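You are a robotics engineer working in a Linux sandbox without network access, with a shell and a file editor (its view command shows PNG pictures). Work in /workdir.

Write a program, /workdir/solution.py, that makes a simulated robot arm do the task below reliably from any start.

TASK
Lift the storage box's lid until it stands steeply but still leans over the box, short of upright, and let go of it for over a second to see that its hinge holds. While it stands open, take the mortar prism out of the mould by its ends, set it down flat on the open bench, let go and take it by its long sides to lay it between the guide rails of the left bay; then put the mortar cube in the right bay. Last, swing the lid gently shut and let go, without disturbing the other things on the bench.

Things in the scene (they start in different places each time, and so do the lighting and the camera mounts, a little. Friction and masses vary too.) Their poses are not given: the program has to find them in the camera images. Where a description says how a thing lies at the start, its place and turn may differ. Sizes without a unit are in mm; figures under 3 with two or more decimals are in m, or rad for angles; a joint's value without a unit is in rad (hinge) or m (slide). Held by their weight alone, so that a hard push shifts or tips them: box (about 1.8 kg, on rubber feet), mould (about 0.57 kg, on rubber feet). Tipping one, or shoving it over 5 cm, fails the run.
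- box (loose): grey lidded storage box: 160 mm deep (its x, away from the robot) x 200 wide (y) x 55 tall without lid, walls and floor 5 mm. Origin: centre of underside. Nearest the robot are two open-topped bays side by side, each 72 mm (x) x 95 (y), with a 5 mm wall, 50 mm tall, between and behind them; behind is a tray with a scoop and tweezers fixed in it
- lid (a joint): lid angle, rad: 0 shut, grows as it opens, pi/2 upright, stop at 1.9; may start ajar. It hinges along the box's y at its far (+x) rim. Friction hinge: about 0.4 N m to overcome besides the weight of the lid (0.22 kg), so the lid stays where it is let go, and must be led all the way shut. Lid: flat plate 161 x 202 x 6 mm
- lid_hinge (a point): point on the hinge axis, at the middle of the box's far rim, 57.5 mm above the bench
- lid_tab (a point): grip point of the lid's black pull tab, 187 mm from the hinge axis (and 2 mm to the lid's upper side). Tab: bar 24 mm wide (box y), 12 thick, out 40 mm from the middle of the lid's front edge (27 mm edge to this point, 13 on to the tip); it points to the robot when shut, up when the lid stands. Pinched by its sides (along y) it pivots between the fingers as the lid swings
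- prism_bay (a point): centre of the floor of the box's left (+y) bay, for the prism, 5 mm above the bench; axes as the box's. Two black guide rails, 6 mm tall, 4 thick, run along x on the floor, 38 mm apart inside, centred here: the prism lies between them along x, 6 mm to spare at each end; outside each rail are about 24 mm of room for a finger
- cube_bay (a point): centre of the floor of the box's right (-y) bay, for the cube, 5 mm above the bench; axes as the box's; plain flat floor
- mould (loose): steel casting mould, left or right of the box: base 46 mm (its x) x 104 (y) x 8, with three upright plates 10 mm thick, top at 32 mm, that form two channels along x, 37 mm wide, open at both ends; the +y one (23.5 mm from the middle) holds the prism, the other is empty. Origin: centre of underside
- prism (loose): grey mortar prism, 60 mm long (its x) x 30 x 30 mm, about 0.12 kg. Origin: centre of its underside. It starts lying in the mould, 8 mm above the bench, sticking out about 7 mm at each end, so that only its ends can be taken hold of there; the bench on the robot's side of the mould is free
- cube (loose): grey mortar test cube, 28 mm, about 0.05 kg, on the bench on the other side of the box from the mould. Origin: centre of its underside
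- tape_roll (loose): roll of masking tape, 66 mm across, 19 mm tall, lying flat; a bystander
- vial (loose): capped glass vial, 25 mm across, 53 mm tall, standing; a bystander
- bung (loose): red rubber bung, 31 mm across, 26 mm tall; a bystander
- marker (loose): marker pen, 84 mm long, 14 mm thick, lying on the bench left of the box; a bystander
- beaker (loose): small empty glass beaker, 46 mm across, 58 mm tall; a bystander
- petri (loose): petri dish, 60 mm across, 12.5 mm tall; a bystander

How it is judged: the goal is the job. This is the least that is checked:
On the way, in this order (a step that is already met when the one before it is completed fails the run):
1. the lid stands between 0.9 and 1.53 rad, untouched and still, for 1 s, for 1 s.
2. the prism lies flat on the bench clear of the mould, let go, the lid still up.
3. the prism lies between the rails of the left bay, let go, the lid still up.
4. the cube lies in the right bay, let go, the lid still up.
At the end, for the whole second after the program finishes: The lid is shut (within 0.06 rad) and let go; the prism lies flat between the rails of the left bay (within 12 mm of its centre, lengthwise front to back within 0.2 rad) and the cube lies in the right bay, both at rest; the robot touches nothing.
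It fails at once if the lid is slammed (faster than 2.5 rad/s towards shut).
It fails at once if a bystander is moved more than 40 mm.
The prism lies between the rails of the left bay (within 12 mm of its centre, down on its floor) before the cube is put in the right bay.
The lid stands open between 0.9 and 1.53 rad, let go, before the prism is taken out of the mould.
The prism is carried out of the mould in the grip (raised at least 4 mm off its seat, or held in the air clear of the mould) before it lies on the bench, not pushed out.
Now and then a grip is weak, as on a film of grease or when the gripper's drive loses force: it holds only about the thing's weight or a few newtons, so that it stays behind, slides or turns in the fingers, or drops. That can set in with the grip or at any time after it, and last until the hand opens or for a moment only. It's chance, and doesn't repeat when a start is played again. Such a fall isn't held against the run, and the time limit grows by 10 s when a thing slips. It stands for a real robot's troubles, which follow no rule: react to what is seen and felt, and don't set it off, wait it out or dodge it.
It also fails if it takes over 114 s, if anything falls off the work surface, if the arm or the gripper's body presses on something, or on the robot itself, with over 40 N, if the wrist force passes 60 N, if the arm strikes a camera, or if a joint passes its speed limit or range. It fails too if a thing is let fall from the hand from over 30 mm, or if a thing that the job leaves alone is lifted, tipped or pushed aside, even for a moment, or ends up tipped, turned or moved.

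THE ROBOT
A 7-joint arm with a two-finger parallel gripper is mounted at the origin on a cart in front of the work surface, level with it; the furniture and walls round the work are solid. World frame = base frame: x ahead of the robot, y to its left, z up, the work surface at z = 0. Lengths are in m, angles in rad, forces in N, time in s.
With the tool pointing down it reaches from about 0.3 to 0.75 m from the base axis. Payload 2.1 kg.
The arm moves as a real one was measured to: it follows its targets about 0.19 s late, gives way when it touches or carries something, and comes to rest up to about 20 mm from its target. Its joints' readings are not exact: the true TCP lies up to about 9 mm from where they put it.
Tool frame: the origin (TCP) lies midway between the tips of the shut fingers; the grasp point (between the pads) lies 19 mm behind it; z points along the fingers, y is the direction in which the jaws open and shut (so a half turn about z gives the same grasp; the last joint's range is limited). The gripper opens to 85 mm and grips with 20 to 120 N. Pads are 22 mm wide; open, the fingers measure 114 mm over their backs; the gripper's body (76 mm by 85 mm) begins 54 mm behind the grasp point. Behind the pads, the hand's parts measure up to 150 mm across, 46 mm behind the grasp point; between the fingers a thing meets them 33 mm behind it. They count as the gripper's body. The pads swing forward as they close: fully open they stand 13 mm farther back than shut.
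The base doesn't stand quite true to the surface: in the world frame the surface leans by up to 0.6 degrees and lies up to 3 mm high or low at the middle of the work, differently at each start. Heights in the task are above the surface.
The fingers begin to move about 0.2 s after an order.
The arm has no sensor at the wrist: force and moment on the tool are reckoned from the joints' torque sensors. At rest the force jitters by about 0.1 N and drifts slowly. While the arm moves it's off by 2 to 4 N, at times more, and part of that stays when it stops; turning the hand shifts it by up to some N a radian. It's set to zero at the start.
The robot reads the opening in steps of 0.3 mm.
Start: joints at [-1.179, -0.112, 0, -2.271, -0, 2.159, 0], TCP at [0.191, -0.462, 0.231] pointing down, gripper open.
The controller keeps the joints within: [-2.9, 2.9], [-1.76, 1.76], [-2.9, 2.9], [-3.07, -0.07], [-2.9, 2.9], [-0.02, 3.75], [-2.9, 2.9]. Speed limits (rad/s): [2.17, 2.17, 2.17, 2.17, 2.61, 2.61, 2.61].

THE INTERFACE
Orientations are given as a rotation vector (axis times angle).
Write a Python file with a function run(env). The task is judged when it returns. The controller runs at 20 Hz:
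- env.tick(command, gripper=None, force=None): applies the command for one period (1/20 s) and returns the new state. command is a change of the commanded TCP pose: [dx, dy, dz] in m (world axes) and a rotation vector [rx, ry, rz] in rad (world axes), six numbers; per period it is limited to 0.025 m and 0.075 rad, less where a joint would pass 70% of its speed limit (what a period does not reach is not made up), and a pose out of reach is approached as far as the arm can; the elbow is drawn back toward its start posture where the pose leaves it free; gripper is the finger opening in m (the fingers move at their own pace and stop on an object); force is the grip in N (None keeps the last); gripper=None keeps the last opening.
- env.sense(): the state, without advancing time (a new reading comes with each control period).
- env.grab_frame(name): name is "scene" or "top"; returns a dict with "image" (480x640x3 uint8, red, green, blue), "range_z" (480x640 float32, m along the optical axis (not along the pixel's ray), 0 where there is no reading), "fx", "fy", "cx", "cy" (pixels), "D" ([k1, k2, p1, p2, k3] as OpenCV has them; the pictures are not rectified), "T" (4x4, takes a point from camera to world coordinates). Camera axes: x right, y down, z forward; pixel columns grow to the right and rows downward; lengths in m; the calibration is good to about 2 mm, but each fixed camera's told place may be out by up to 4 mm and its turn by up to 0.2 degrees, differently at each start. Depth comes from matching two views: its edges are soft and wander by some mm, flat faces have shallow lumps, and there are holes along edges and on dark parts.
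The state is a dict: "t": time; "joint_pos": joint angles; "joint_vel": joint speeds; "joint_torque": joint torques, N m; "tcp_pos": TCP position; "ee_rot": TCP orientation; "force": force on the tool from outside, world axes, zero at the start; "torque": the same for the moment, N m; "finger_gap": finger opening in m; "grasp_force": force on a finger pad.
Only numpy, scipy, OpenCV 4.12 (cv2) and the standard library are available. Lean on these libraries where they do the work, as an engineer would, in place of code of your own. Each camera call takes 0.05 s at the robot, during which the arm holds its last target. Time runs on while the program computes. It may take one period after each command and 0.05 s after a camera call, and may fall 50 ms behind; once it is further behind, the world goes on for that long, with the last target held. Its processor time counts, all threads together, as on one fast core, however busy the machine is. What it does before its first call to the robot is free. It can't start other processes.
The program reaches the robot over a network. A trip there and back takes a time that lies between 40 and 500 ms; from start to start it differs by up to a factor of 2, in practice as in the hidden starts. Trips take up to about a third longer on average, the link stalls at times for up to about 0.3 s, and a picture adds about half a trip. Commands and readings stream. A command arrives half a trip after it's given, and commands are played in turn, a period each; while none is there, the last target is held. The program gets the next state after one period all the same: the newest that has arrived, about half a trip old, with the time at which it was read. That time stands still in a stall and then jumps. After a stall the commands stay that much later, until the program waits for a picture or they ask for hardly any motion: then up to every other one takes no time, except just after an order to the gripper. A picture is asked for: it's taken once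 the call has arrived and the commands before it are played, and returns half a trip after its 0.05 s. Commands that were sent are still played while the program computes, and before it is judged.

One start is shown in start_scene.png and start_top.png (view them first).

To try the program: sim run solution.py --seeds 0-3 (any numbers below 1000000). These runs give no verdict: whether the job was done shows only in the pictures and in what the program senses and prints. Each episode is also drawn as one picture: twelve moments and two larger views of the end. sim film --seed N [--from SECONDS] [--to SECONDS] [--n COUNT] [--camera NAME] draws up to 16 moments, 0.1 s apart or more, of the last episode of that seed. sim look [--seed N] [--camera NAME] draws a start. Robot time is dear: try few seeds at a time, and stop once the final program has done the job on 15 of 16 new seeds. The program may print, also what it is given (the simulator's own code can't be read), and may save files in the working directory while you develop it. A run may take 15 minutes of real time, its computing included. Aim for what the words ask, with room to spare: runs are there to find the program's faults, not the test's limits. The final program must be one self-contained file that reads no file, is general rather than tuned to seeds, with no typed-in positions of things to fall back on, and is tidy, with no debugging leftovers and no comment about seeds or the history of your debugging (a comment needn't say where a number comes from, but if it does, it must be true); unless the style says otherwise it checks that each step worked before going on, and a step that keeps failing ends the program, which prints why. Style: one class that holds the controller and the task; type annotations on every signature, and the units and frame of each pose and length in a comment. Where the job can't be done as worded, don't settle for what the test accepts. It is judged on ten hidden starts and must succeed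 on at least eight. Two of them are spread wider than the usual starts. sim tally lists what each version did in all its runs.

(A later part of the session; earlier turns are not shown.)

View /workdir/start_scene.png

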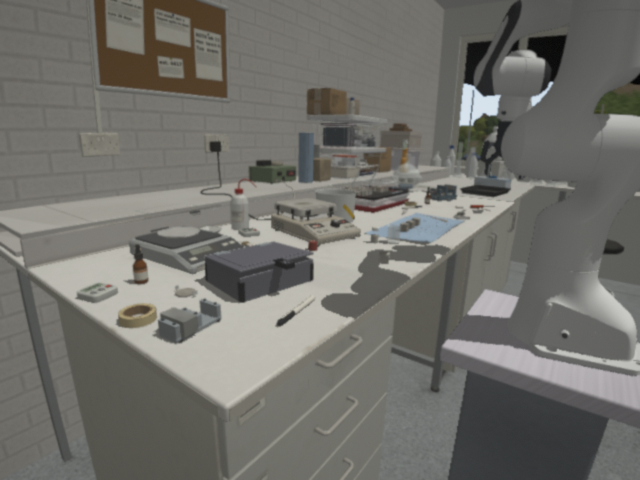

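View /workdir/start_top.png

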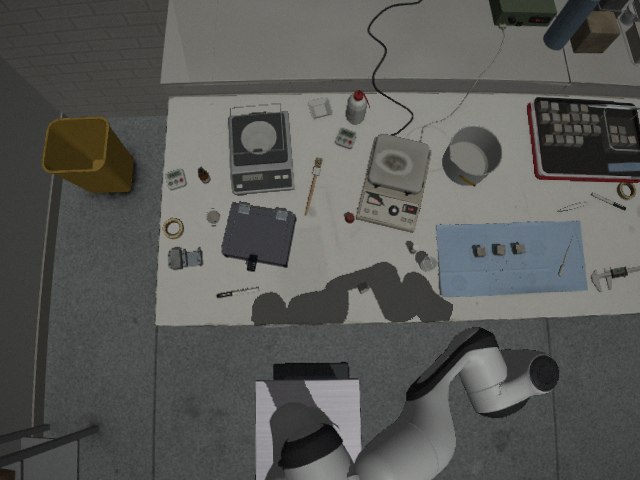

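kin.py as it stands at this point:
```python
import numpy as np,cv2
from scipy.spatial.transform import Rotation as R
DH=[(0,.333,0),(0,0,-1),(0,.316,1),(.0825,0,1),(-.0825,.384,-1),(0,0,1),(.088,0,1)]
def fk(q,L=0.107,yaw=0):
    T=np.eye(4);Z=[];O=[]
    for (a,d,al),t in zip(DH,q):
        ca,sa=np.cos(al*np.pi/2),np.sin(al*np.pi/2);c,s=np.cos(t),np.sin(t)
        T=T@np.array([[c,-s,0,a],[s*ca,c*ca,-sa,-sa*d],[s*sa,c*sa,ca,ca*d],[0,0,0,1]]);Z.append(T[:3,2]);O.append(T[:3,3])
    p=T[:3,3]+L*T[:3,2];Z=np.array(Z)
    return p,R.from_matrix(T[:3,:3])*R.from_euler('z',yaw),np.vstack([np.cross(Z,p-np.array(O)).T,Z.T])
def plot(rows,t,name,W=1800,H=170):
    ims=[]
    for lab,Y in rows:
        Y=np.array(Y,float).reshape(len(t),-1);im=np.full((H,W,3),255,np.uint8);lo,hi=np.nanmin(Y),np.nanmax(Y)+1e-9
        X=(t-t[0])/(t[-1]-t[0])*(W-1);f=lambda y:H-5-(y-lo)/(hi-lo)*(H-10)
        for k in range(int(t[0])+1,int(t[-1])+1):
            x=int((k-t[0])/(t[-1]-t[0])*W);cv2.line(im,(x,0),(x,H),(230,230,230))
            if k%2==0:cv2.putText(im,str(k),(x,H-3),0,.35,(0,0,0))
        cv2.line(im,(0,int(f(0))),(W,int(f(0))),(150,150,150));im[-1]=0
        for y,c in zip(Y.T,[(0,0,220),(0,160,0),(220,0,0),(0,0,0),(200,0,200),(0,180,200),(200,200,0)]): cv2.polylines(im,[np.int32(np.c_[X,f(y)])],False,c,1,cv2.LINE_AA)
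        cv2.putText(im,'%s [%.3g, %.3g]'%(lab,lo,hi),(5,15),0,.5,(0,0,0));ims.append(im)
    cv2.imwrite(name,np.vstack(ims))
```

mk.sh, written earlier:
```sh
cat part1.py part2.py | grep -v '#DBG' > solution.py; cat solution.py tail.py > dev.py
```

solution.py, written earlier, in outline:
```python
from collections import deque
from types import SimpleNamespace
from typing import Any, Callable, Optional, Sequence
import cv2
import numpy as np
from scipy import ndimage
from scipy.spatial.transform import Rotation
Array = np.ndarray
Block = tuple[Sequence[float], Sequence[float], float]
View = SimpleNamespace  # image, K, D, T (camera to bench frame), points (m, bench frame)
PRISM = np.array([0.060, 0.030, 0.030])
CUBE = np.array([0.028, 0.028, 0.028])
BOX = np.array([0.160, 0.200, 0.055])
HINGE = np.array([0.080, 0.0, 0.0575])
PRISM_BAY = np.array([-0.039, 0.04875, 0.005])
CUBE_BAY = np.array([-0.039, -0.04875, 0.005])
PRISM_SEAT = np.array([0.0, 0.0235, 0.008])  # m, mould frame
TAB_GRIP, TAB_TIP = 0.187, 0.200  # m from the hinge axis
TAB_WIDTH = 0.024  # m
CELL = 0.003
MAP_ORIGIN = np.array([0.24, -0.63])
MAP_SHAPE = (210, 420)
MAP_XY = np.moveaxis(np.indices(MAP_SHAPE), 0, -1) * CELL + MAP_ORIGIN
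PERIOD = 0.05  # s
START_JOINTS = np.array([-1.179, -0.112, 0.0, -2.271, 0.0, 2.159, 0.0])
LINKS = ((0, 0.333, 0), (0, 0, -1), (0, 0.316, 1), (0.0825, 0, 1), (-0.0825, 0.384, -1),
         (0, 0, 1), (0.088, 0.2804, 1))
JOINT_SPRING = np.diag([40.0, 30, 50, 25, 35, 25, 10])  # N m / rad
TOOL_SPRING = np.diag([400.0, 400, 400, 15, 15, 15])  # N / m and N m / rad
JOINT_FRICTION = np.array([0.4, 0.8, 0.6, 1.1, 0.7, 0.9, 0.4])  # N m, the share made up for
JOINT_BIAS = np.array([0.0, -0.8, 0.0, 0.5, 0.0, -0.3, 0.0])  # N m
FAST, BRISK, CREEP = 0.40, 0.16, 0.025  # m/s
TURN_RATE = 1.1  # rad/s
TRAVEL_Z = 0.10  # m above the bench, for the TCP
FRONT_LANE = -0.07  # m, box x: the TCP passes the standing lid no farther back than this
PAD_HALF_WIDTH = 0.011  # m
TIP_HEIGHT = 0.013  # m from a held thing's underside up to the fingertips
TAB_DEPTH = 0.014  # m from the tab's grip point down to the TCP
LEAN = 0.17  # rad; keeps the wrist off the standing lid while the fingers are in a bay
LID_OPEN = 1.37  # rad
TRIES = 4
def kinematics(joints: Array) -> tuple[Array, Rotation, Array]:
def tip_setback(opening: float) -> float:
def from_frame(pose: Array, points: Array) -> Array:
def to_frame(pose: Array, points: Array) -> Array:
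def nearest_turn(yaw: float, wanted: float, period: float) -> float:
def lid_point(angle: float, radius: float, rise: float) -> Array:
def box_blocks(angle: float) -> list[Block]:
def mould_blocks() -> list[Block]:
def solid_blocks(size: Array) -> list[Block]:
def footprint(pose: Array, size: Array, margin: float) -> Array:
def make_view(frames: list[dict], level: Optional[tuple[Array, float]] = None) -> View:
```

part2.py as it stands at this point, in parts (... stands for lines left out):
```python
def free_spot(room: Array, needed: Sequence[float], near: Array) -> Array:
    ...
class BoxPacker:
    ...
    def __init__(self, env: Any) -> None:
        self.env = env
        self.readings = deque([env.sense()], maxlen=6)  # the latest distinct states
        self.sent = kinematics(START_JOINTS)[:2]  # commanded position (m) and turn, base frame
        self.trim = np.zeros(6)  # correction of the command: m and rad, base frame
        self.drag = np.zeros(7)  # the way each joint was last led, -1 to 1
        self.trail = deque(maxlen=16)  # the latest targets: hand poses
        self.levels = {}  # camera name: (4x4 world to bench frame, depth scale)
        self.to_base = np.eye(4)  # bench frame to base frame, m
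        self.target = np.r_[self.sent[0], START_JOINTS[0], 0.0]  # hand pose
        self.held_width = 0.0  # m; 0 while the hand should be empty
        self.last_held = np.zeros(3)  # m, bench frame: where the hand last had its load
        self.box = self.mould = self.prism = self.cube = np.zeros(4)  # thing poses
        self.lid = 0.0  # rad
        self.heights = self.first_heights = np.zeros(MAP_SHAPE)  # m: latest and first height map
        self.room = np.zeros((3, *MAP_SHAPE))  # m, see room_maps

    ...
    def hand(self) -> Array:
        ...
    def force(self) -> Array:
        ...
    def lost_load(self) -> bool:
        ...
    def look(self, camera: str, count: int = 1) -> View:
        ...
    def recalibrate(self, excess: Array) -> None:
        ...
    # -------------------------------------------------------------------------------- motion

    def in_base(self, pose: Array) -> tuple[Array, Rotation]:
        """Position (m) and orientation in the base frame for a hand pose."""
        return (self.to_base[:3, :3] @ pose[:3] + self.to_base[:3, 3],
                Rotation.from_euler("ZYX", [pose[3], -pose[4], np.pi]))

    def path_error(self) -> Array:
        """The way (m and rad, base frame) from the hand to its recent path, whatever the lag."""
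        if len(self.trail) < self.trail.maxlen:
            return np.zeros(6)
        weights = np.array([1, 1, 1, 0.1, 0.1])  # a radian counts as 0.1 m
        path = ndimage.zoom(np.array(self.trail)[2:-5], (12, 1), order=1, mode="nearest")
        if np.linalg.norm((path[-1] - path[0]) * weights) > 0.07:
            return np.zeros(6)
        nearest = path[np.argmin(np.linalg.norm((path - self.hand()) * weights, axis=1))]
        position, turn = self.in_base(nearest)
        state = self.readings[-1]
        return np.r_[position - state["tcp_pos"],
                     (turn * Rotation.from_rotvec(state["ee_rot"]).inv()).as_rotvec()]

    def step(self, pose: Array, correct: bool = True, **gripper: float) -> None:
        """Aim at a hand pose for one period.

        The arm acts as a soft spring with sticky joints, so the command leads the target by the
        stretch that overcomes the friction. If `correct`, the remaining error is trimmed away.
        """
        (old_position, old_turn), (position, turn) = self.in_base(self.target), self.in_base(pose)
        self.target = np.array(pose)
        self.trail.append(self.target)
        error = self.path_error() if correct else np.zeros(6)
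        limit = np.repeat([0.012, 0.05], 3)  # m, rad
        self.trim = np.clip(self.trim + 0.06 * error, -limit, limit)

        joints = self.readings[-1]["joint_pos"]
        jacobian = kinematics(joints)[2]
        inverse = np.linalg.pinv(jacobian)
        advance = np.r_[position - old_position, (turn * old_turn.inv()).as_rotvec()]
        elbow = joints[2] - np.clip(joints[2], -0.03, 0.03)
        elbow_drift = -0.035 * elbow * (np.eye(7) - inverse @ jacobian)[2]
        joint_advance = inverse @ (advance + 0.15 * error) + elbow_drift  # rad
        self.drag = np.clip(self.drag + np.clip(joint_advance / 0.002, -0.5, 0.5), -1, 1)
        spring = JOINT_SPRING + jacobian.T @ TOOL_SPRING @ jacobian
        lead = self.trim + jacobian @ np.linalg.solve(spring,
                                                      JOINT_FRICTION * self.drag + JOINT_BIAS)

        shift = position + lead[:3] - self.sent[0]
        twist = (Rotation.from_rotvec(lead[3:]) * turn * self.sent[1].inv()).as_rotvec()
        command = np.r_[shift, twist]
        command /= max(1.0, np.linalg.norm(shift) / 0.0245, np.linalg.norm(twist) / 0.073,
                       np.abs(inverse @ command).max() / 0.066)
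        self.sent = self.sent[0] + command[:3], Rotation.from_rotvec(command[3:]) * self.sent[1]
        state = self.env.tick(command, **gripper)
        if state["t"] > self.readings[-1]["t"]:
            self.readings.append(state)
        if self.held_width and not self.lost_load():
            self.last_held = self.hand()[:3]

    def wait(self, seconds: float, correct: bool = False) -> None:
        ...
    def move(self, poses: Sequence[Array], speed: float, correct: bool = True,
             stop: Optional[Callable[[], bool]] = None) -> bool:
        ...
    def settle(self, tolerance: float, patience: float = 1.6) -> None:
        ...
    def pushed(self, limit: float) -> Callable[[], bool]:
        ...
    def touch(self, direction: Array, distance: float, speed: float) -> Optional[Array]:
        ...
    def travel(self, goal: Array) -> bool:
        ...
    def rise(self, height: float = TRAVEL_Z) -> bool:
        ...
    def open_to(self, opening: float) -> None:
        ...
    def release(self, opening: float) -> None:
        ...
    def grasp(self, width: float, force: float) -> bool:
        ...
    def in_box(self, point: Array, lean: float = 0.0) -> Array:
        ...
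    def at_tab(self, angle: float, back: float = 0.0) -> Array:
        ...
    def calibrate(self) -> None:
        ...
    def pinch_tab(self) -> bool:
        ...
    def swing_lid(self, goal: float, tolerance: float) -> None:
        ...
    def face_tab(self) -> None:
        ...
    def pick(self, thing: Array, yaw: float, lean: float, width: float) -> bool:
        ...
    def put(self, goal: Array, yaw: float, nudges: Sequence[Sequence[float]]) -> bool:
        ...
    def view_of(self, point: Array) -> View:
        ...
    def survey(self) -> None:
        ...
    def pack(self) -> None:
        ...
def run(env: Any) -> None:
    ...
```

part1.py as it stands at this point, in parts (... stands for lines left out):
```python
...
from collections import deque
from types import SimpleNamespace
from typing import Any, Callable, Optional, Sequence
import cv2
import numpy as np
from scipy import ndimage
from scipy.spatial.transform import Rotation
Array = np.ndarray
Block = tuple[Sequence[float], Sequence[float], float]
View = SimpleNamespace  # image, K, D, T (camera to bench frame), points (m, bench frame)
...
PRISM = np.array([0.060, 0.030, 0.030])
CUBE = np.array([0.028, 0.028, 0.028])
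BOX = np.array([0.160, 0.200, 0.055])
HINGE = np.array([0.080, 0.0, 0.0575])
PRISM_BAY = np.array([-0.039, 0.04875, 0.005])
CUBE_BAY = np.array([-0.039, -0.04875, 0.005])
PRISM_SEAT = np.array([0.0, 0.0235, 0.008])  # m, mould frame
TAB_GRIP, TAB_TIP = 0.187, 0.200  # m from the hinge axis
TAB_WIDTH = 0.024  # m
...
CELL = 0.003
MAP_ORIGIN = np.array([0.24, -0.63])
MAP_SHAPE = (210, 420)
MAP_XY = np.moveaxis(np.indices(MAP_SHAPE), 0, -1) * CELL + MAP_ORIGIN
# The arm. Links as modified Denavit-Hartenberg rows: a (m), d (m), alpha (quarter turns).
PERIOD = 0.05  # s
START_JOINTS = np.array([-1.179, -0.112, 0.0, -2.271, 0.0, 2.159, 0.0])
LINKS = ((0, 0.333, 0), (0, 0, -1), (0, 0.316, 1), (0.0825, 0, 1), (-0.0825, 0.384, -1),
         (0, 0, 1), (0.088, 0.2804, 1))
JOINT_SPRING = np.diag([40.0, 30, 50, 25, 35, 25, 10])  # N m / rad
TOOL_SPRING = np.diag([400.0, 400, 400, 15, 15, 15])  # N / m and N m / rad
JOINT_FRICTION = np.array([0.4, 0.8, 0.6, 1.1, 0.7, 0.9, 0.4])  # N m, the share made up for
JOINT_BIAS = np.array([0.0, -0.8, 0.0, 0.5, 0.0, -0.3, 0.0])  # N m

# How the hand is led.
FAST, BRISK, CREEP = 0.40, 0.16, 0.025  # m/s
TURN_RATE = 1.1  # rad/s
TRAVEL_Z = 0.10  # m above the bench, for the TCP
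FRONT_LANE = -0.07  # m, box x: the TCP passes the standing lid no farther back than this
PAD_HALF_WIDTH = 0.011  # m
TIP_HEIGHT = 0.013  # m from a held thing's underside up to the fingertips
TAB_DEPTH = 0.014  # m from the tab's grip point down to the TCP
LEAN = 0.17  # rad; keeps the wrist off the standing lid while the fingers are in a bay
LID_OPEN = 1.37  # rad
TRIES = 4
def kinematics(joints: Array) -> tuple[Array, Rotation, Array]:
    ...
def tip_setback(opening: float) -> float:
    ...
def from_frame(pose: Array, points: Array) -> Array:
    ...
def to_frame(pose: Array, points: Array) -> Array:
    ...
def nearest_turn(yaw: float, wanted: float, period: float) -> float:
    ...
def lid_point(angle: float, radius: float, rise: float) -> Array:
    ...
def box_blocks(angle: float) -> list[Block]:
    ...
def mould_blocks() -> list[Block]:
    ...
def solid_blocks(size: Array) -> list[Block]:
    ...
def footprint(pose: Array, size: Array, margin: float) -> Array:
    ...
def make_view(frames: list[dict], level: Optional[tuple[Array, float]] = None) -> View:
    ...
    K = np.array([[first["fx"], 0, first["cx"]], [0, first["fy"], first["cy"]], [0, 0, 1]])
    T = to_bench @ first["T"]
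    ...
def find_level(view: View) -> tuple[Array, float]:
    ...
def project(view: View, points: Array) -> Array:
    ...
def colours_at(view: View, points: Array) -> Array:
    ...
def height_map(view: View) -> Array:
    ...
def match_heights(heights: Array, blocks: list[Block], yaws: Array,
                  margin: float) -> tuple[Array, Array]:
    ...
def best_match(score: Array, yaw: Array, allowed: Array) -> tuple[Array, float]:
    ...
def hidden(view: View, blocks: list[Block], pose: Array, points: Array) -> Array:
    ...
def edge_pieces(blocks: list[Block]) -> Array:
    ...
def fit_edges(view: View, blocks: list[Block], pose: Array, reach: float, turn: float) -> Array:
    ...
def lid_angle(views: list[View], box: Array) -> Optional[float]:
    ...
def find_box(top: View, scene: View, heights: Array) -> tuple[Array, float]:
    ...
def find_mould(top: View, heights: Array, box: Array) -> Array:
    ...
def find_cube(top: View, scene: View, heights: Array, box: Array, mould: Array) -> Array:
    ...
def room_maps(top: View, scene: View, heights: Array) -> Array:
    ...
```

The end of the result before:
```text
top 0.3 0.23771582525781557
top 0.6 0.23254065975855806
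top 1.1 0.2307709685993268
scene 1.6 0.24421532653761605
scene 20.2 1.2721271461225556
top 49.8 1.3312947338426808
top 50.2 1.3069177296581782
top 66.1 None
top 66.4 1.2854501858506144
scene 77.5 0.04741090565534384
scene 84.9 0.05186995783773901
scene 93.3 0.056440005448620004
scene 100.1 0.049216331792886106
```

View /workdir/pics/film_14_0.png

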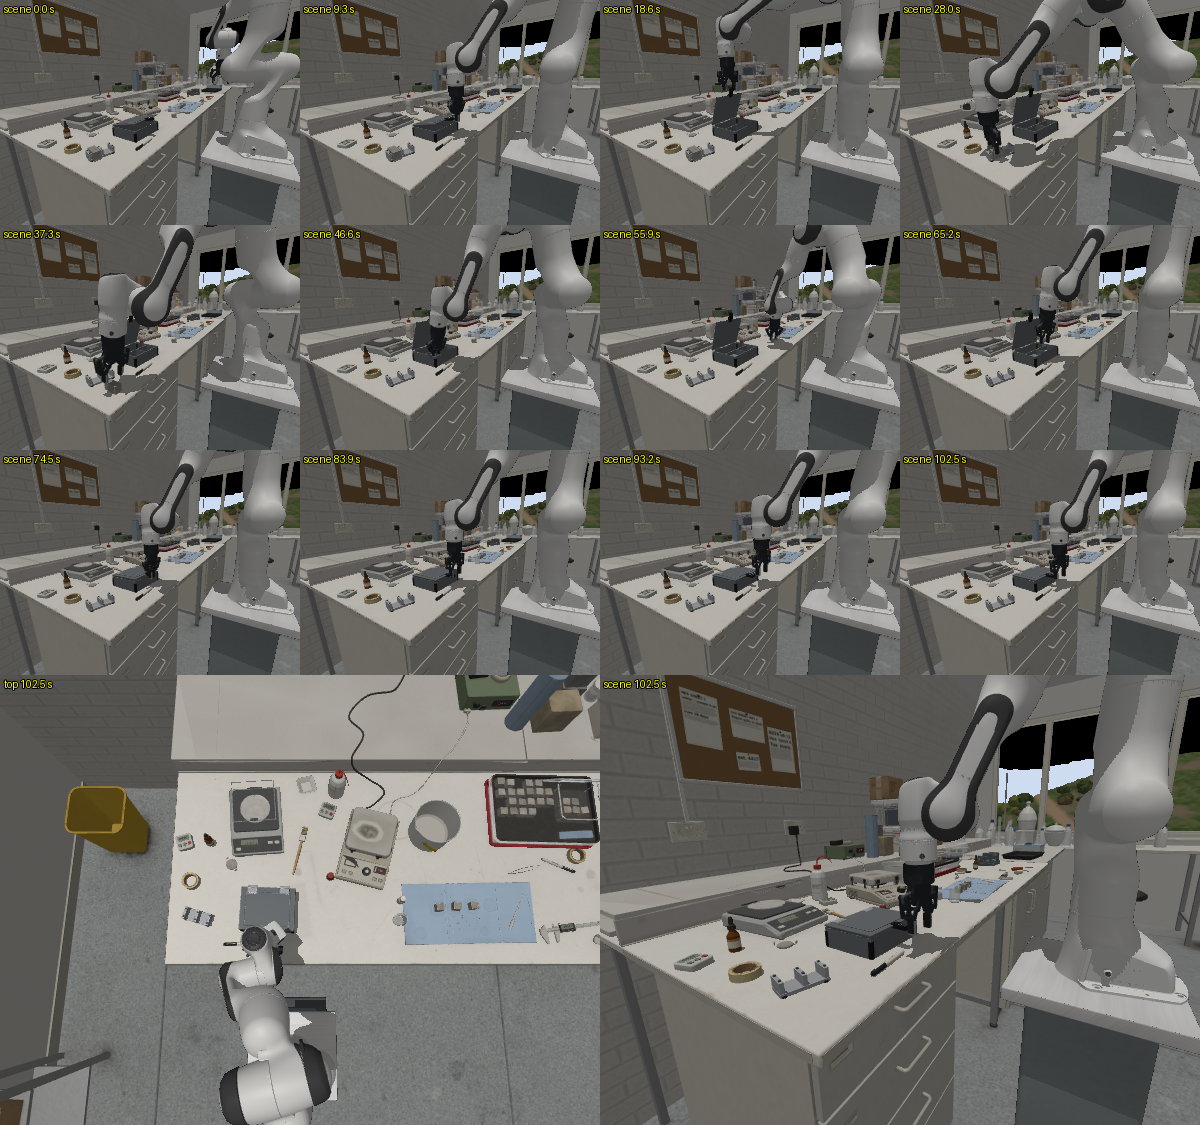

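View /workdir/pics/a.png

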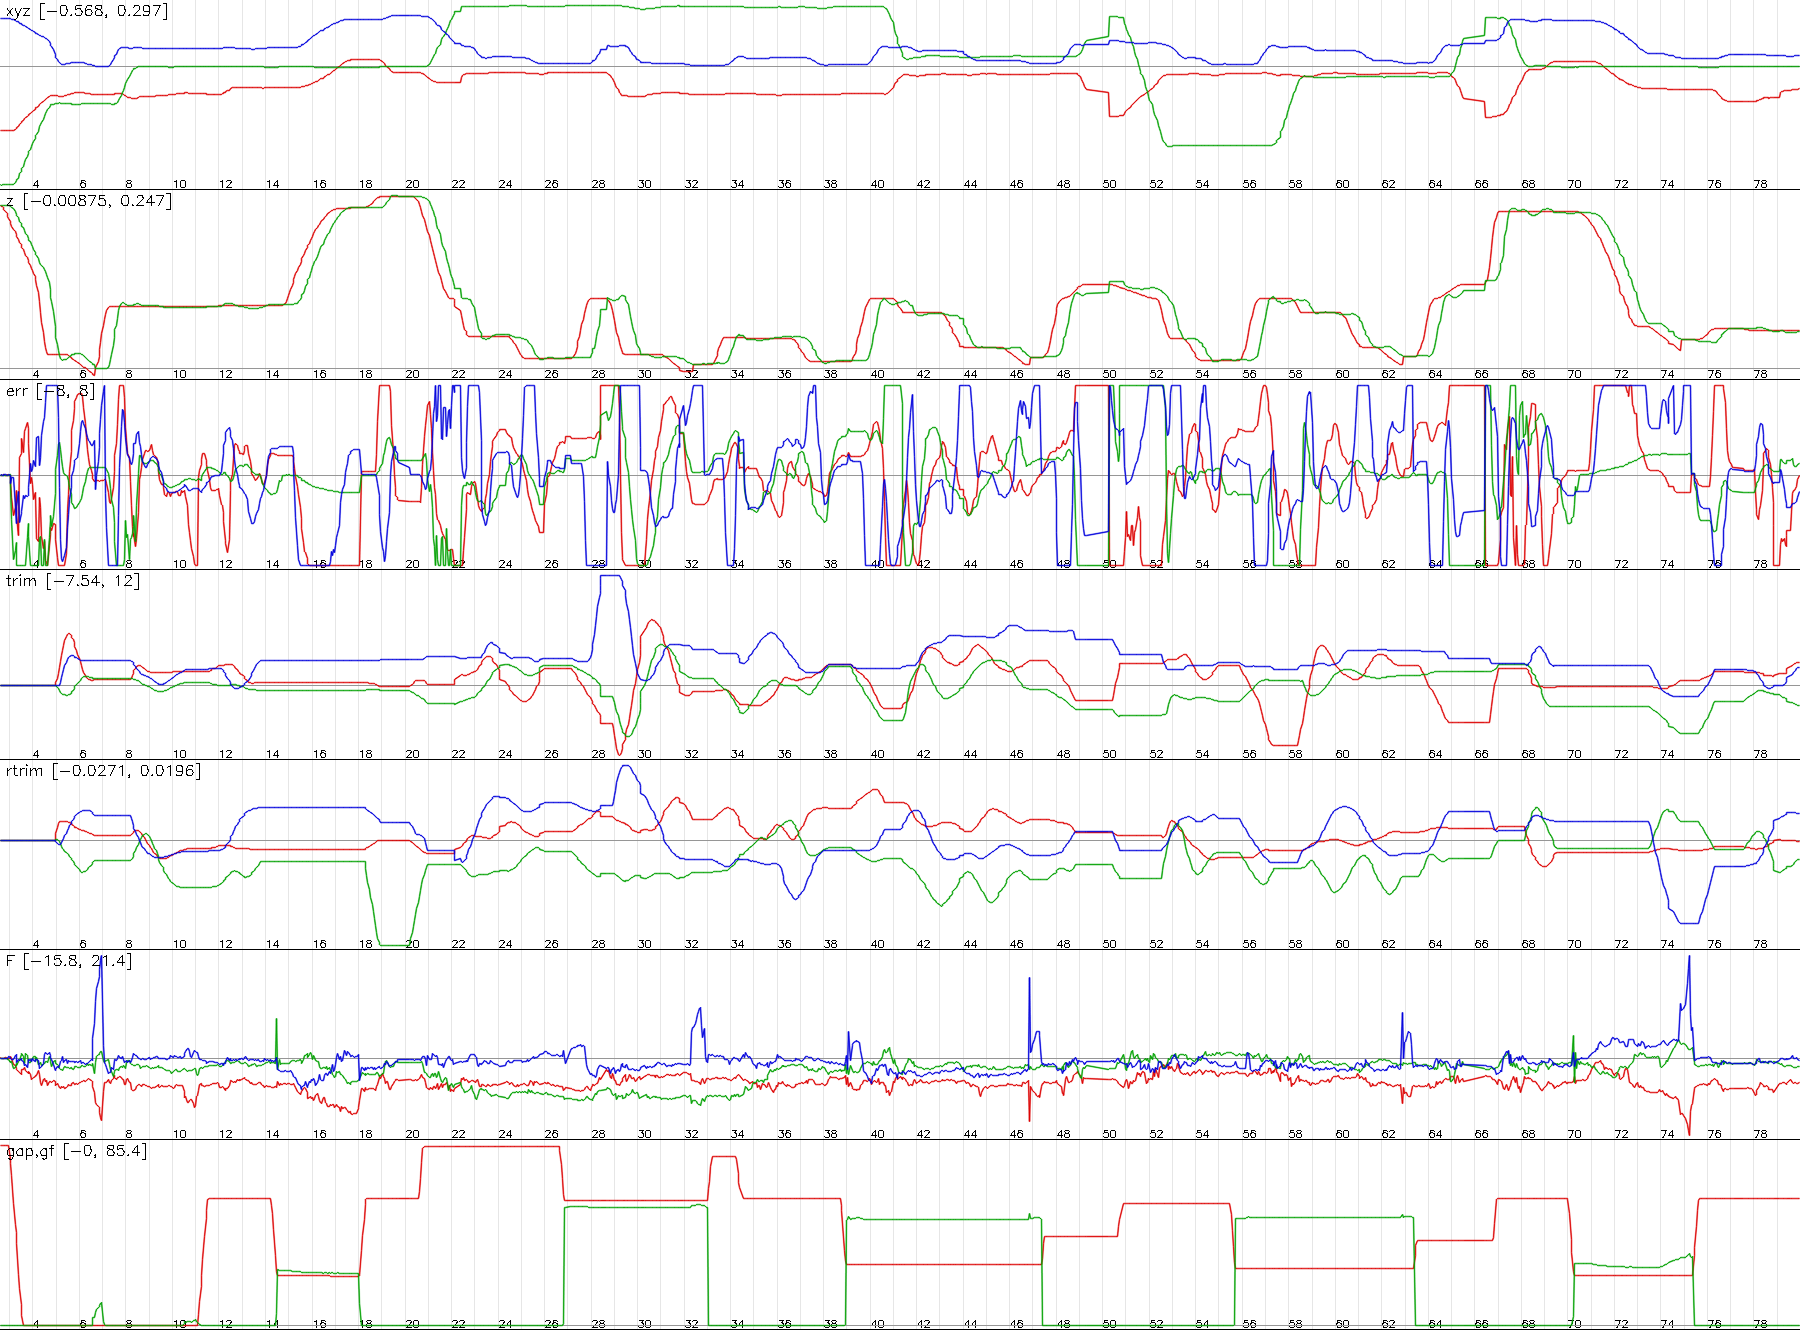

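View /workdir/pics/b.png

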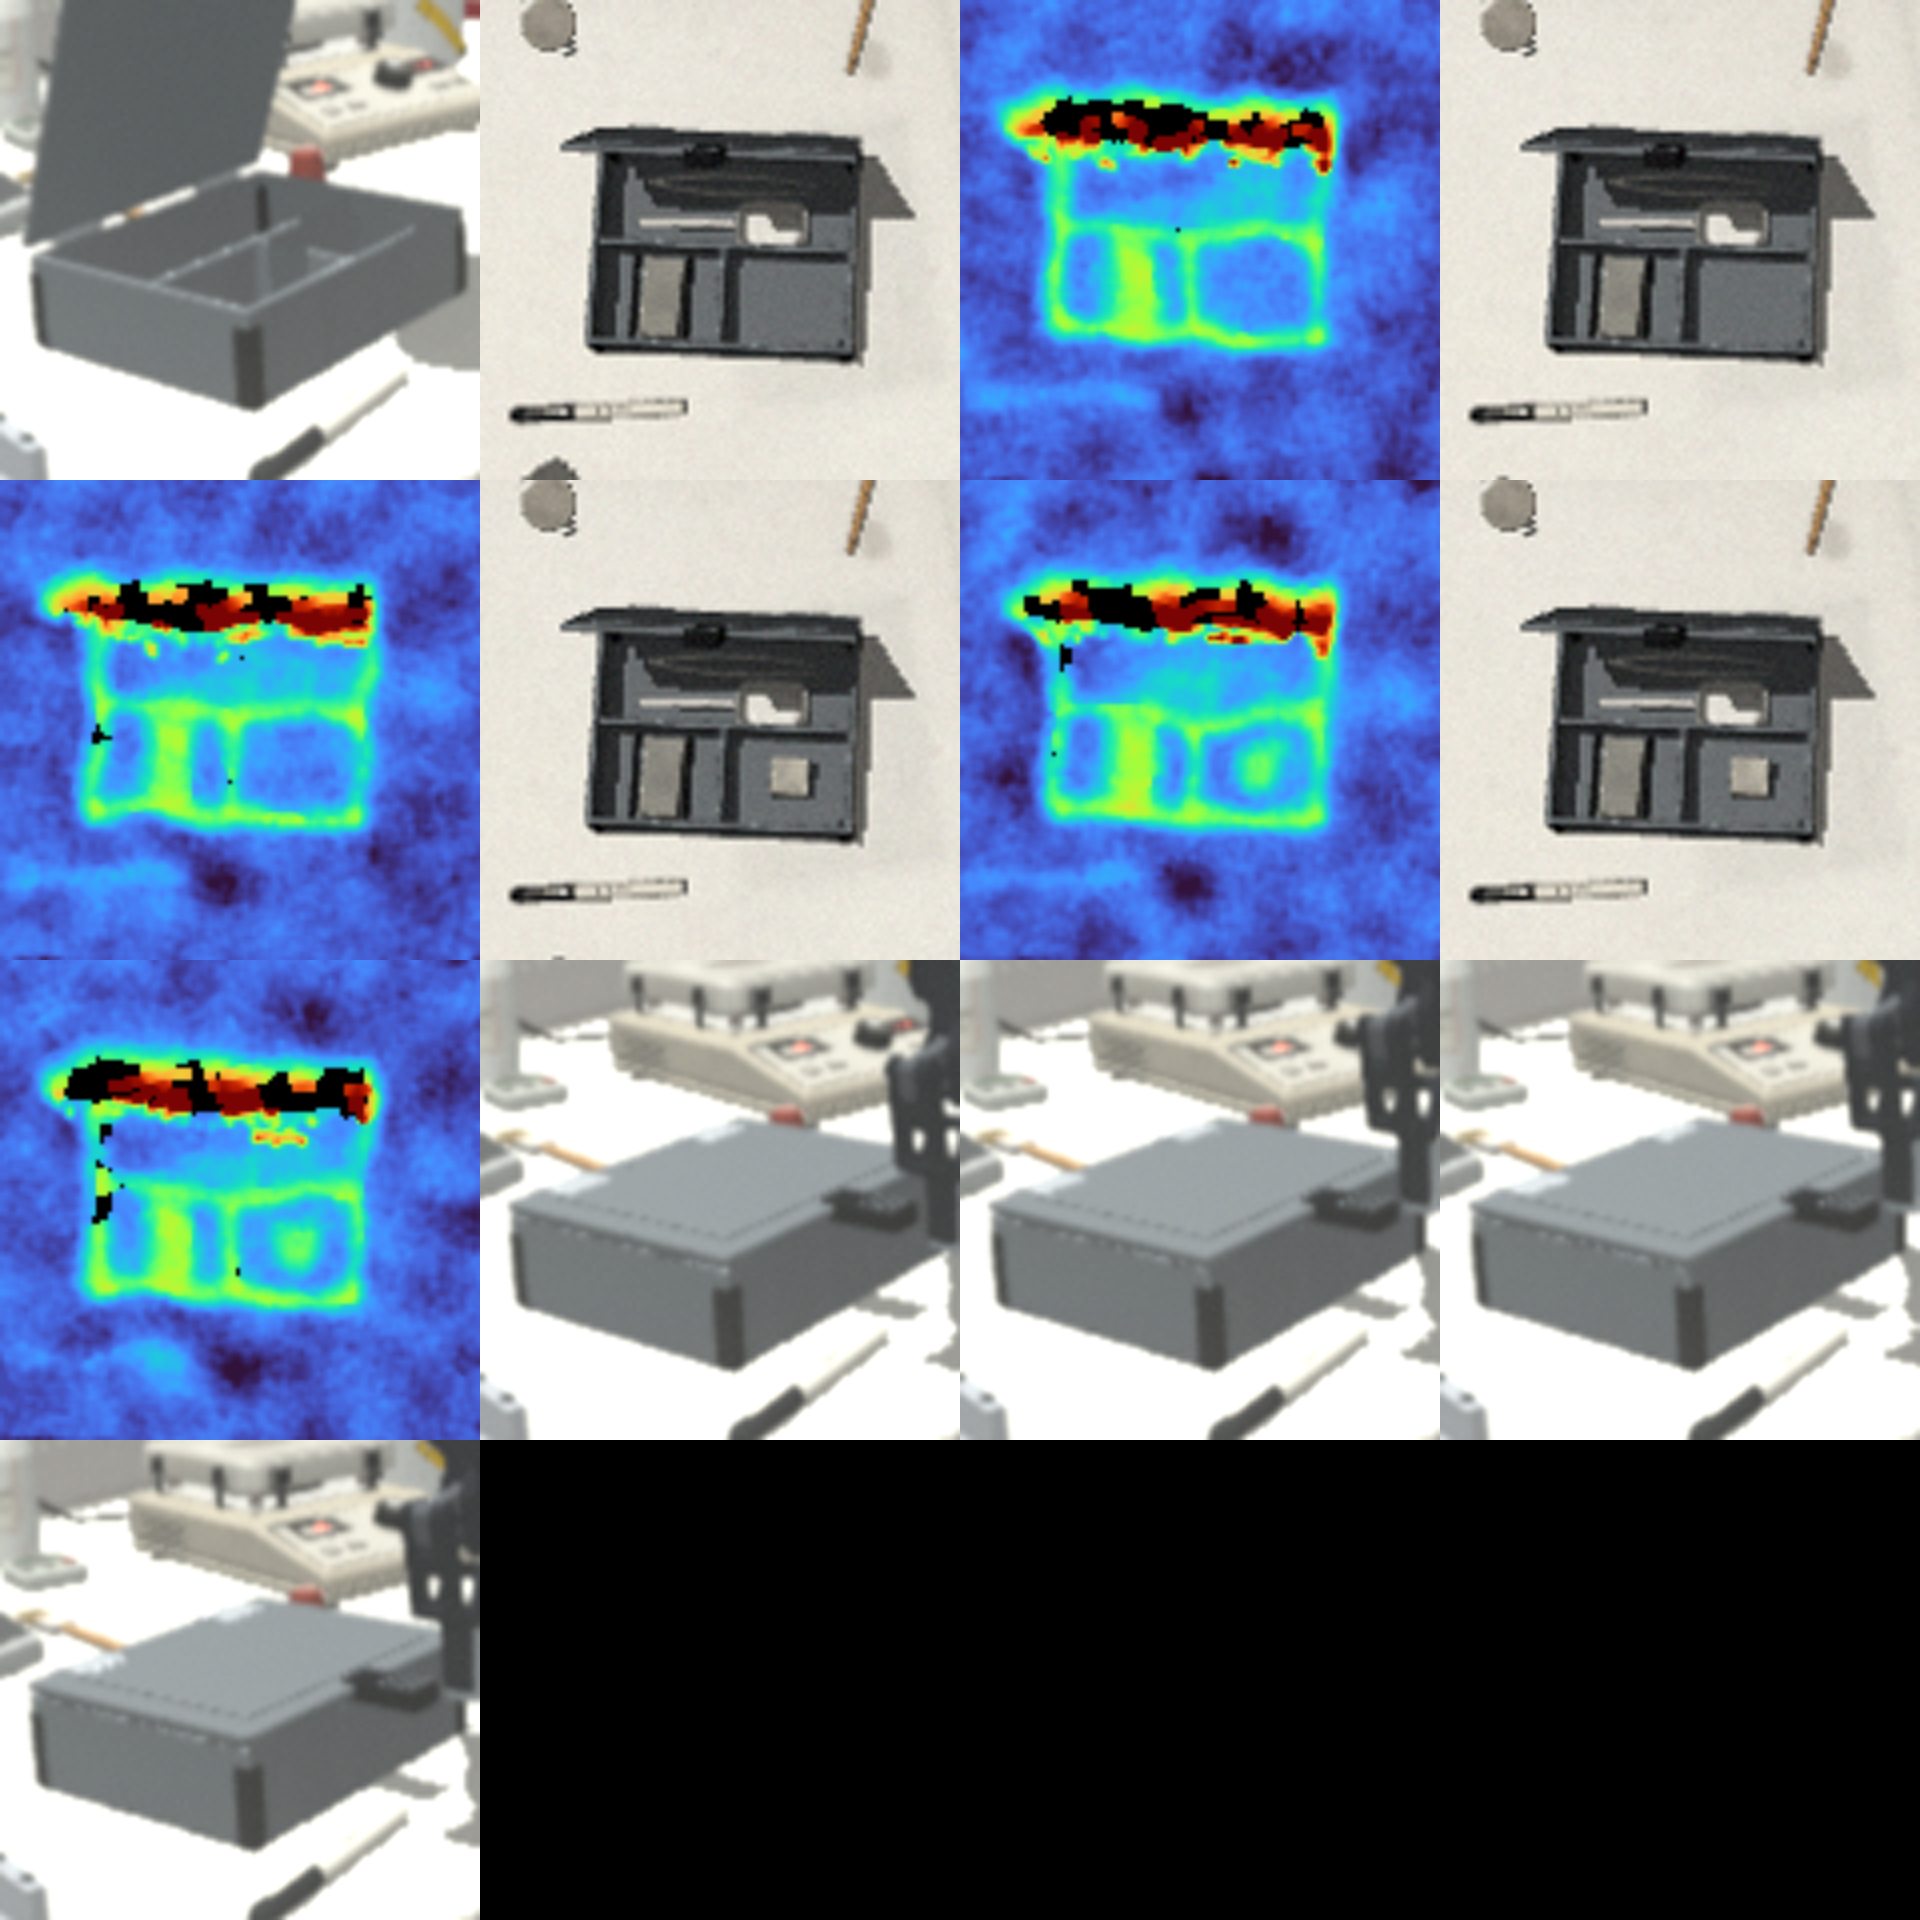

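```bash
cd /workdir; cp data/r_0.26295.pkl data/first.pkl; cat > fit.py <<'E'
import pickle
from solution import *
from kin import plot
from scipy.optimize import least_squares
np.set_printoptions(precision=3,suppress=True,linewidth=200)
d=pickle.load(open('data/first.pkl','rb'));L=d['L']
v=make_view([f[2] for f in d['F'][-4:]],d['levels']['scene']);P=to_frame(d['box'],v.points)
for y in (-.06,0,.06,.09): print([round(np.median(P[(abs(P[:,0]-x)<.006)&(abs(P[:,1]-y)<.008)&(P[:,2]>.055)&(P[:,2]<.08),2])*1e3,1).item() for x in np.arange(-.07,.071,.02)])
# replay of commands
drag=np.zeros(7);q=START_JOINTS.copy();C=[];tr0=np.zeros(6);prev=None;Rb=d['to_base'][:3,:3]
for k,(s,T,H,tr) in enumerate(L):
    p=Rb@(T[:3]-H[:3])+s['tcp_pos'];r=Rotation.from_euler('ZYX',[T[3],-T[4],np.pi])
    j=L[max(k-1,0)][0]['joint_pos'];J=kinematics(j)[2];I=np.linalg.pinv(J);e=(tr-tr0)/.06;tr0=tr
    adv=np.r_[p-prev[0],(r*prev[1].inv()).as_rotvec()] if prev else np.zeros(6);prev=p,r
    el=j[2]-np.clip(j[2],-.03,.03)
    drag=np.clip(drag+np.clip((I@(adv+.15*e)-.035*el*(np.eye(7)-I@J)[2])/.002,-.5,.5),-1,1)
    lead=tr+J@np.linalg.solve(JOINT_SPRING+J.T@TOOL_SPRING@J,JOINT_FRICTION*drag+JOINT_BIAS)
    pc,rc=p+lead[:3],Rotation.from_rotvec(lead[3:])*r
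    for it in range(2):
        a,b,J=kinematics(q);I=np.linalg.pinv(J)
        q=q+I@np.r_[pc-a,(rc*b.inv()).as_rotvec()]+(it==0)*.033*(np.eye(7)-I@J)@((START_JOINTS-q)*[0,1,1,1,1,1,0])
    C.append(q)
C=np.array(C);t=np.array([l[0]['t'] for l in L]);Q=np.array([l[0]['joint_pos'] for l in L]);N=int((t<70).sum())
Js=np.array([kinematics(c)[2] for c in C]);Ks=JOINT_SPRING+Js.transpose(0,2,1)@TOOL_SPRING@Js
Ds=np.diag([4,6,5,5,3,2,1.])+Js.transpose(0,2,1)@np.diag([37,37,37,2,2,2.])@Js
load=np.array([(1.2 if l[0]['t']<48 else .5)*(l[0]['grasp_force']>40) for l in L]);load=np.r_[load[8:],np.zeros(8)]
def sim(X):
    q=np.tile(Q[0],(len(X),1));O=[];v=np.zeros_like(q)
    for k in range(N):
        A=Ds[k]+Ks[k]*.025;tau=(C[k]-q)@Ks[k]-X[:,7:14]-Js[k][2]*(load[k]+X[:,14:15])
        for it in range(12):
            for i in range(7):
                r=tau[:,i]-v@A[i]+A[i,i]*v[:,i];v[:,i]=np.sign(r)*np.maximum(abs(r)-X[:,i],0)/A[i,i]
        q=q+v*.05;O.append(q)
    return np.array(O).transpose(1,0,2)
free=np.ones(N,bool)
for a,b in ((6.3,7.4),(10.2,11.2),(14.2,18.5),(26.6,27.8),(32,33),(38.8,39.7),(46.6,47.6),(49.5,51),(62.6,63.5),(65.5,67)): free&=~((t[:N]>a)&(t[:N]<b))
free&=np.r_[False,np.diff(t[:N])>0];free[:25]=False
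W=np.array([1,1,1,.1,.1,.1])*1e3;idx=np.nonzero(free)[0]
def at(O,u): i=u.astype(int);f=(u-i)[:,None];return O[...,i,:]*(1-f)+O[...,i+1,:]*f
def res(O,u): return np.einsum('kij,...kj->...ki',Js[u.astype(int)],at(O,u)-Q[idx])*W
x=np.r_[.45,1,.8,1.35,.9,1.15,.5,JOINT_BIAS,0];x0=x.copy()
for it in range(7):
    O=sim(np.vstack([x,x+.04*np.eye(15)]));ds=np.arange(3,16,.1)
    E=np.array([np.linalg.norm(res(O[0],idx-dd),axis=1) for dd in ds]);dl=ds[(E+.3*ndimage.uniform_filter1d(E,21,axis=1)).argmin(0)];u=idx-dl
    r=res(O,u).reshape(16,-1);w=1/np.sqrt(1+(r[0]/1.5)**2);G=((r[1:]-r[0])/.04*w).T
    print(x,res(O[0],u).std(0));x=x-np.linalg.solve(G.T@G+100*np.eye(15),G.T@(r[0]*w)+50*(x-x0))
plot([('res',np.clip(res(O[0],u)[:,:3],-6,6)),('rres',np.clip(res(O[0],u)[:,3:],-3,3)),('delay',dl)],t[idx],'pics/a.png',H=250)
E
python fit.py
```

View /workdir/pics/a.png

```text
[65.7, 68.8, 68.3, 66.8, 65.1, 64.4, 65.9, 63.6]
[66.5, 67.5, 67.0, 65.3, 67.6, 66.9, 65.1, 63.8]
[66.5, 67.5, 65.8, 66.7, 65.0, 65.3, 65.9, 63.8]
[62.1, 62.3, 60.6, 60.7, 61.3, 62.8, 62.9, 60.5]
[ 0.45  1.    0.8   1.35  0.9   1.15  0.5   0.   -0.8   0.    0.5   0.   -0.3   0.    0.  ] [2.12  2.274 2.706 0.571 0.765 1.055]
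[ 0.588  0.993  0.688  1.197  0.913  1.165  0.516 -0.004 -0.949  0.045  0.613 -0.082 -0.156 -0.009  0.183] [1.969 2.17  2.555 0.54  0.746 1.064]
[ 0.692  0.995  0.652  1.108  0.917  1.158  0.524 -0.04  -1.027  0.074  0.673 -0.106 -0.109 -0.008  0.337] [1.914 2.13  2.461 0.525 0.734 1.068]
[ 0.765  0.996  0.662  1.057  0.92   1.143  0.528 -0.074 -1.073  0.094  0.705 -0.111 -0.091 -0.008  0.455] [1.908 2.138 2.39  0.514 0.721 1.076]
[ 0.826  0.999  0.69   1.03   0.923  1.125  0.529 -0.104 -1.09   0.112  0.716 -0.114 -0.087 -0.008  0.564] [1.902 2.131 2.354 0.506 0.714 1.078]
[ 0.886  1.002  0.732  1.013  0.924  1.112  0.531 -0.127 -1.098  0.125  0.72  -0.115 -0.086 -0.008  0.645] [1.904 2.13  2.326 0.502 0.706 1.076]
[ 0.927  1.005  0.767  1.     0.929  1.098  0.533 -0.143 -1.098  0.14   0.719 -0.116 -0.085 -0.007  0.707] [1.908 2.14  2.303 0.498 0.701 1.074]
```

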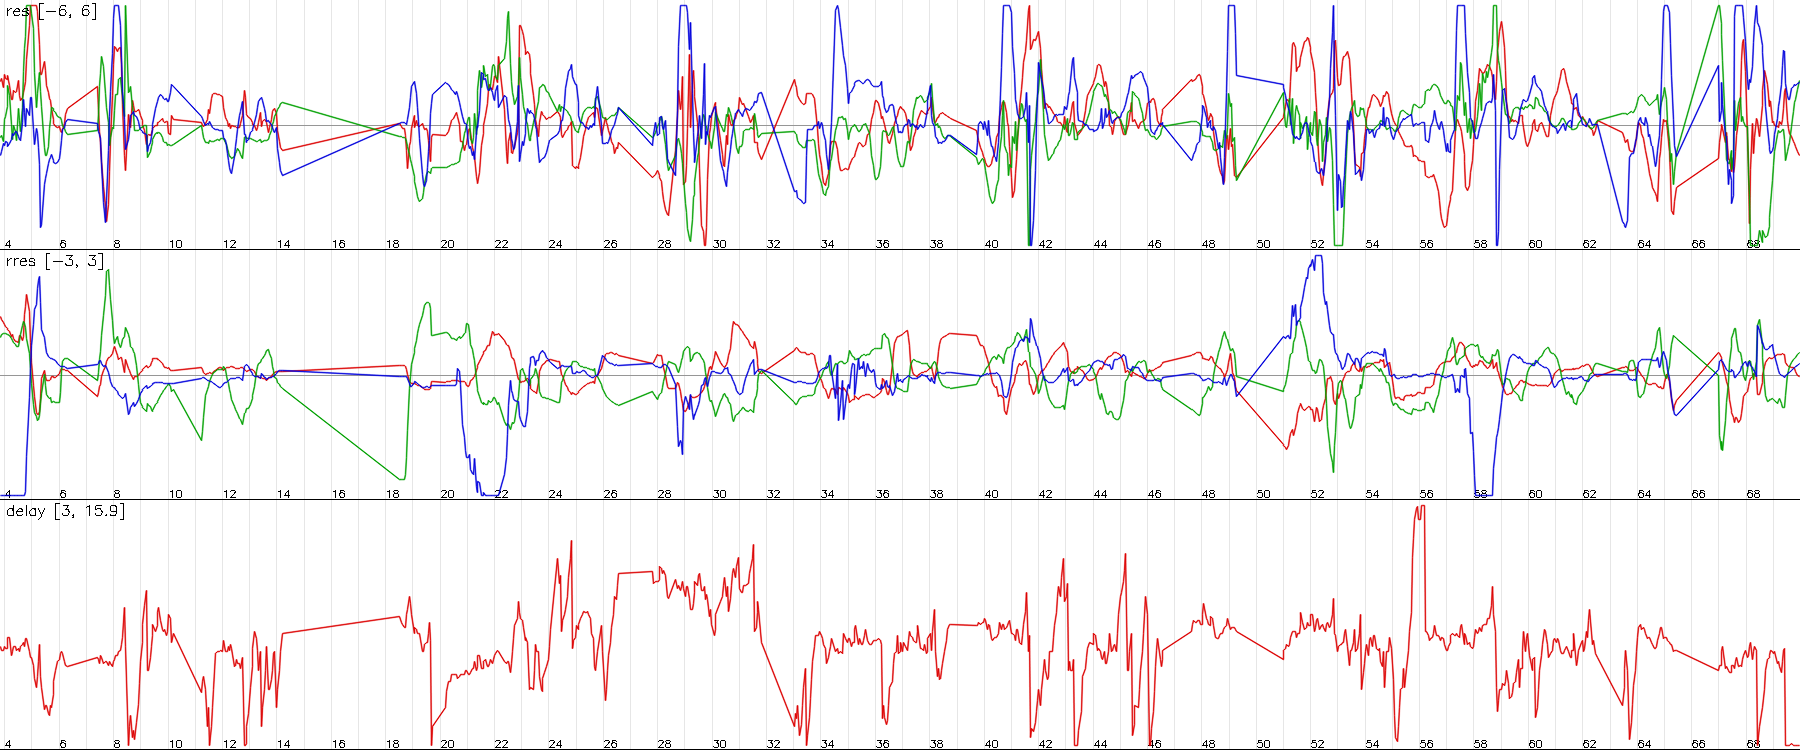

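```bash
cd /workdir; python - <<'E'
s=open('part2.py').read()
a=s.index('    def path_error');b=s.index('        joints = self.readings[-1]["joint_pos"]')
s=s[:a]+'''    def path_error(self) -> Optional[Array]:
        """The way (m and rad, base frame) from the hand to its recent path, if that was slow."""
        if len(self.trail) < self.trail.maxlen:
            return None
        weights = np.array([1, 1, 1, 0.1, 0.1])  # a radian counts as 0.1 m
        path = ndimage.zoom(np.array(self.trail)[:-5], (12, 1), order=1, mode="nearest")
        state = self.readings[-1]
        if np.abs(state["joint_vel"][[1, 3, 5, 6]]).max() > PV:
            return None
        nearest = path[np.argmin(np.linalg.norm((path - self.hand()) * weights, axis=1))]
        position, turn = self.in_base(nearest)
        return np.r_[position - state["tcp_pos"],
                     (turn * Rotation.from_rotvec(state["ee_rot"]).inv()).as_rotvec()]

    def step(self, pose: Array, correct: bool = True, **gripper: float) -> None:
        """Aim at a hand pose for one period.

        The arm acts as a soft spring with sticky joints, so the command leads the target by the
        stretch that overcomes the friction. If `correct`, the remaining error is trimmed away.
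        """
        (old_position, old_turn), (position, turn) = self.in_base(self.target), self.in_base(pose)
        self.target = np.array(pose)
        self.trail.append(self.target)
        error = self.path_error() if correct else None
        # Corrections that are still on their way are not made a second time.
        error = np.zeros(6) if error is None else error - PS*(self.trims[-1] - self.trims[0])
        limit = np.repeat([0.012, 0.05], 3)  # m, rad
        error = np.clip(error, -limit / 3, limit / 3)
        self.trims.append(np.clip(self.trims[-1] + PG * error, -limit, limit))

'''+s[b:]
s=s.replace('advance + 0.15 * error','advance + PD * error').replace('lead = self.trim + jacobian @ np.linalg.solve(spring,\n                                                      JOINT_FRICTION * self.drag + JOINT_BIAS)','torque = PF*JOINT_FRICTION * self.drag + JOINT_BIAS  # N m\n        lead = self.trims[-1] + jacobian @ np.linalg.solve(spring, torque)')
s=s.replace('self.trim = np.zeros(6)  # correction of the command: m and rad, base frame','self.trims = deque([np.zeros(6)], maxlen=12)  # latest corrections: m, rad, base frame').replace('maxlen=16','maxlen=20').replace('joint_advance / 0.002','joint_advance / PE')
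open('part2.py','w').write(s)
s=open('part1.py').read()
s=s.replace('[0.4, 0.8, 0.6, 1.1, 0.7, 0.9, 0.4])  # N m, the share made up for','[0.75, 1.0, 0.7, 1.05, 0.9, 1.1, 0.5])  # N m').replace('[0.0, -0.8, 0.0, 0.5, 0.0, -0.3, 0.0]','[0.0, -1.45, 0.0, 1.05, 0.0, 0.0, 0.0]')
open('part1.py','w').write(s)
E
sh mk.sh; cat > tune.py <<'E'
import os;os.environ['OMP_NUM_THREADS']='1'
import solution as S,numpy as np,itertools
from solution import *
from multiprocessing import Pool
class Env:
    def __init__(s,seed):
        s.g=g=np.random.default_rng(seed);s.q=START_JOINTS.copy();s.c=s.q.copy();s.P=kinematics(s.q)[:2];s.v=np.zeros(7);s.t=0
        s.f=np.array([.8,1,.72,1.05,.92,1.1,.53])*g.uniform(.75,1.25,7);s.b=np.array([0,-1.45,0,1.05,0,0,0])+g.normal(0,.25,7)*[.5,1,.5,1,.3,.3,.1];s.A=g.normal(0,2,(7,7));s.d=g.integers(5,12);s.H=[];s.rec()
    def rec(s):
        p,r,_=kinematics(s.q);s.H.append(dict(t=s.t,tcp_pos=p,ee_rot=r.as_rotvec(),joint_pos=s.q.copy(),joint_vel=s.v.copy(),force=np.zeros(3),finger_gap=.08))
    def sense(s): return s.H[max(-len(s.H),-s.d)]
    def tick(s,c,**k):
        s.P=s.P[0]+c[:3],Rotation.from_rotvec(c[3:])*s.P[1]
        for it in range(2):
            a,b,J=kinematics(s.c);I=np.linalg.pinv(J)
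            s.c=s.c+I@np.r_[s.P[0]-a,(s.P[1]*b.inv()).as_rotvec()]+(it==0)*.033*(np.eye(7)-I@J)@((START_JOINTS-s.c)*[0,1,1,1,1,1,0])
        K=JOINT_SPRING+J.T@TOOL_SPRING@J;M=np.diag([.5,.6,.4,.3,.1,.1,.1])+3*J[:3].T@J[:3]
        A=np.diag([4,6,5,5,3,2,1.])+J.T@np.diag([37,37,37,2,2,2.])@J+K*.025+M/.05
        tau=K@(s.c-s.q)-s.b-.25*np.sin(s.A@s.q)*[1,1,1,1,.4,.4,.1]+M@s.v/.05;f=s.f*(1+.15*np.sin(40*s.q))
        for it in range(15):
            for i in range(7):
                r=tau[i]-s.v@A[i]+A[i,i]*s.v[i];s.v[i]=np.sign(r)*max(abs(r)-f[i],0)/A[i,i]
        s.q=s.q+s.v*.05;s.t+=.05;s.rec();return s.sense()
def ev(p):
    S.PG,S.PS,S.PD,S.PF,S.PE,S.PV=p;R=[]
    for seed in range(6):
        e=Env(seed);o=BoxPacker(e)
        for k in range(4):
            g=np.r_[e.g.uniform(.42,.56),e.g.uniform(-.2,.3),.1,e.g.uniform(-.3,.3),.17]
            o.move([g],FAST);o.move([g-[0,0,.02,0,0]],BRISK);t=e.t;o.settle(.0015);t=e.t-t;E=[]
            st=lambda:E.append(np.linalg.norm((o.hand()-g)[:2])*1e3)
            o.move([g-[0,0,.07,0,0]],.07,stop=st);t2=e.t;o.settle(.0015);t+=e.t-t2;a=max(E);E=[]
            o.move([g-[0,0,.088,0,0]],.025,stop=st);R.append((t,a,E[-3]));o.rise()
    return p,np.mean(R,0).round(2),np.max(R,0).round(1)
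if __name__=='__main__':
    ps=[(.06,0,.15,.8,.002,.3)]+[(g,sm,d,f,.003,.3) for g,sm in((.04,0),(.08,1),(.15,1)) for d in (0,.1,.4) for f in (.65,.9)]+[(.08,1,.1,.9,.003,.1),(.08,1,.1,.9,.001,.3),(.08,1,.1,.9,.008,.3)]
    for r in Pool(4).imap(ev,ps): print(*r)
E
time python tune.py
```

```text
(0.06, 0, 0.15, 0.8, 0.002, 0.3) [1.49 2.04 0.7 ] [2.8 3.6 1.8]
(0.04, 0, 0, 0.65, 0.003, 0.3) [2.55 2.45 1.83] [3.2 4.2 4.7]
(0.04, 0, 0, 0.9, 0.003, 0.3) [2.49 2.39 2.54] [3.2 3.7 5.4]
(0.04, 0, 0.1, 0.65, 0.003, 0.3) [1.77 1.87 0.84] [3.2 3.6 4.6]
(0.04, 0, 0.1, 0.9, 0.003, 0.3) [1.33 1.86 0.89] [2.5 3.3 1.9]
(0.04, 0, 0.4, 0.65, 0.003, 0.3) [1.75 1.71 0.68] [2.6 2.9 2.2]
(0.04, 0, 0.4, 0.9, 0.003, 0.3) [1.4  1.84 0.84] [2.6 3.2 1.8]
(0.08, 1, 0, 0.65, 0.003, 0.3) [2.34 2.3  1.69] [3.2 3.7 4.4]
(0.08, 1, 0, 0.9, 0.003, 0.3) [2.58 2.38 2.5 ] [3.2 3.8 4.6]
(0.08, 1, 0.1, 0.65, 0.003, 0.3) [1.8  1.85 0.82] [3.2 4.2 3.9]
(0.08, 1, 0.1, 0.9, 0.003, 0.3) [1.46 1.89 0.83] [2.7 3.3 3. ]
(0.08, 1, 0.4, 0.65, 0.003, 0.3) [1.64 1.65 0.73] [2.7 2.7 1.9]
(0.08, 1, 0.4, 0.9, 0.003, 0.3) [1.23 1.93 0.97] [2.4 3.7 2.4]
(0.15, 1, 0, 0.65, 0.003, 0.3) [2.35 2.09 1.78] [3.2 4.  3.5]
(0.15, 1, 0, 0.9, 0.003, 0.3) [2.73 2.53 2.17] [3.2 3.7 3.7]
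(0.15, 1, 0.1, 0.65, 0.003, 0.3) [1.65 1.87 0.82] [3.2 3.7 4.3]
(0.15, 1, 0.1, 0.9, 0.003, 0.3) [1.5  1.78 1.13] [3.2 3.7 4.7]
(0.15, 1, 0.4, 0.65, 0.003, 0.3) [1.63 1.77 0.83] [3.1 2.9 2.6]
(0.15, 1, 0.4, 0.9, 0.003, 0.3) [1.43 2.15 0.85] [2.7 4.6 1.8]
(0.08, 1, 0.1, 0.9, 0.003, 0.1) [1.74 1.98 0.97] [3.2 5.9 4.7]
(0.08, 1, 0.1, 0.9, 0.001, 0.3) [1.26 1.91 0.82] [2.2 3.8 4.4]
(0.08, 1, 0.1, 0.9, 0.008, 0.3) [1.59 2.06 0.92] [2.7 3.4 3.7]

real	0m21.094s
user	1m17.201s
sys	0m0.118s
```

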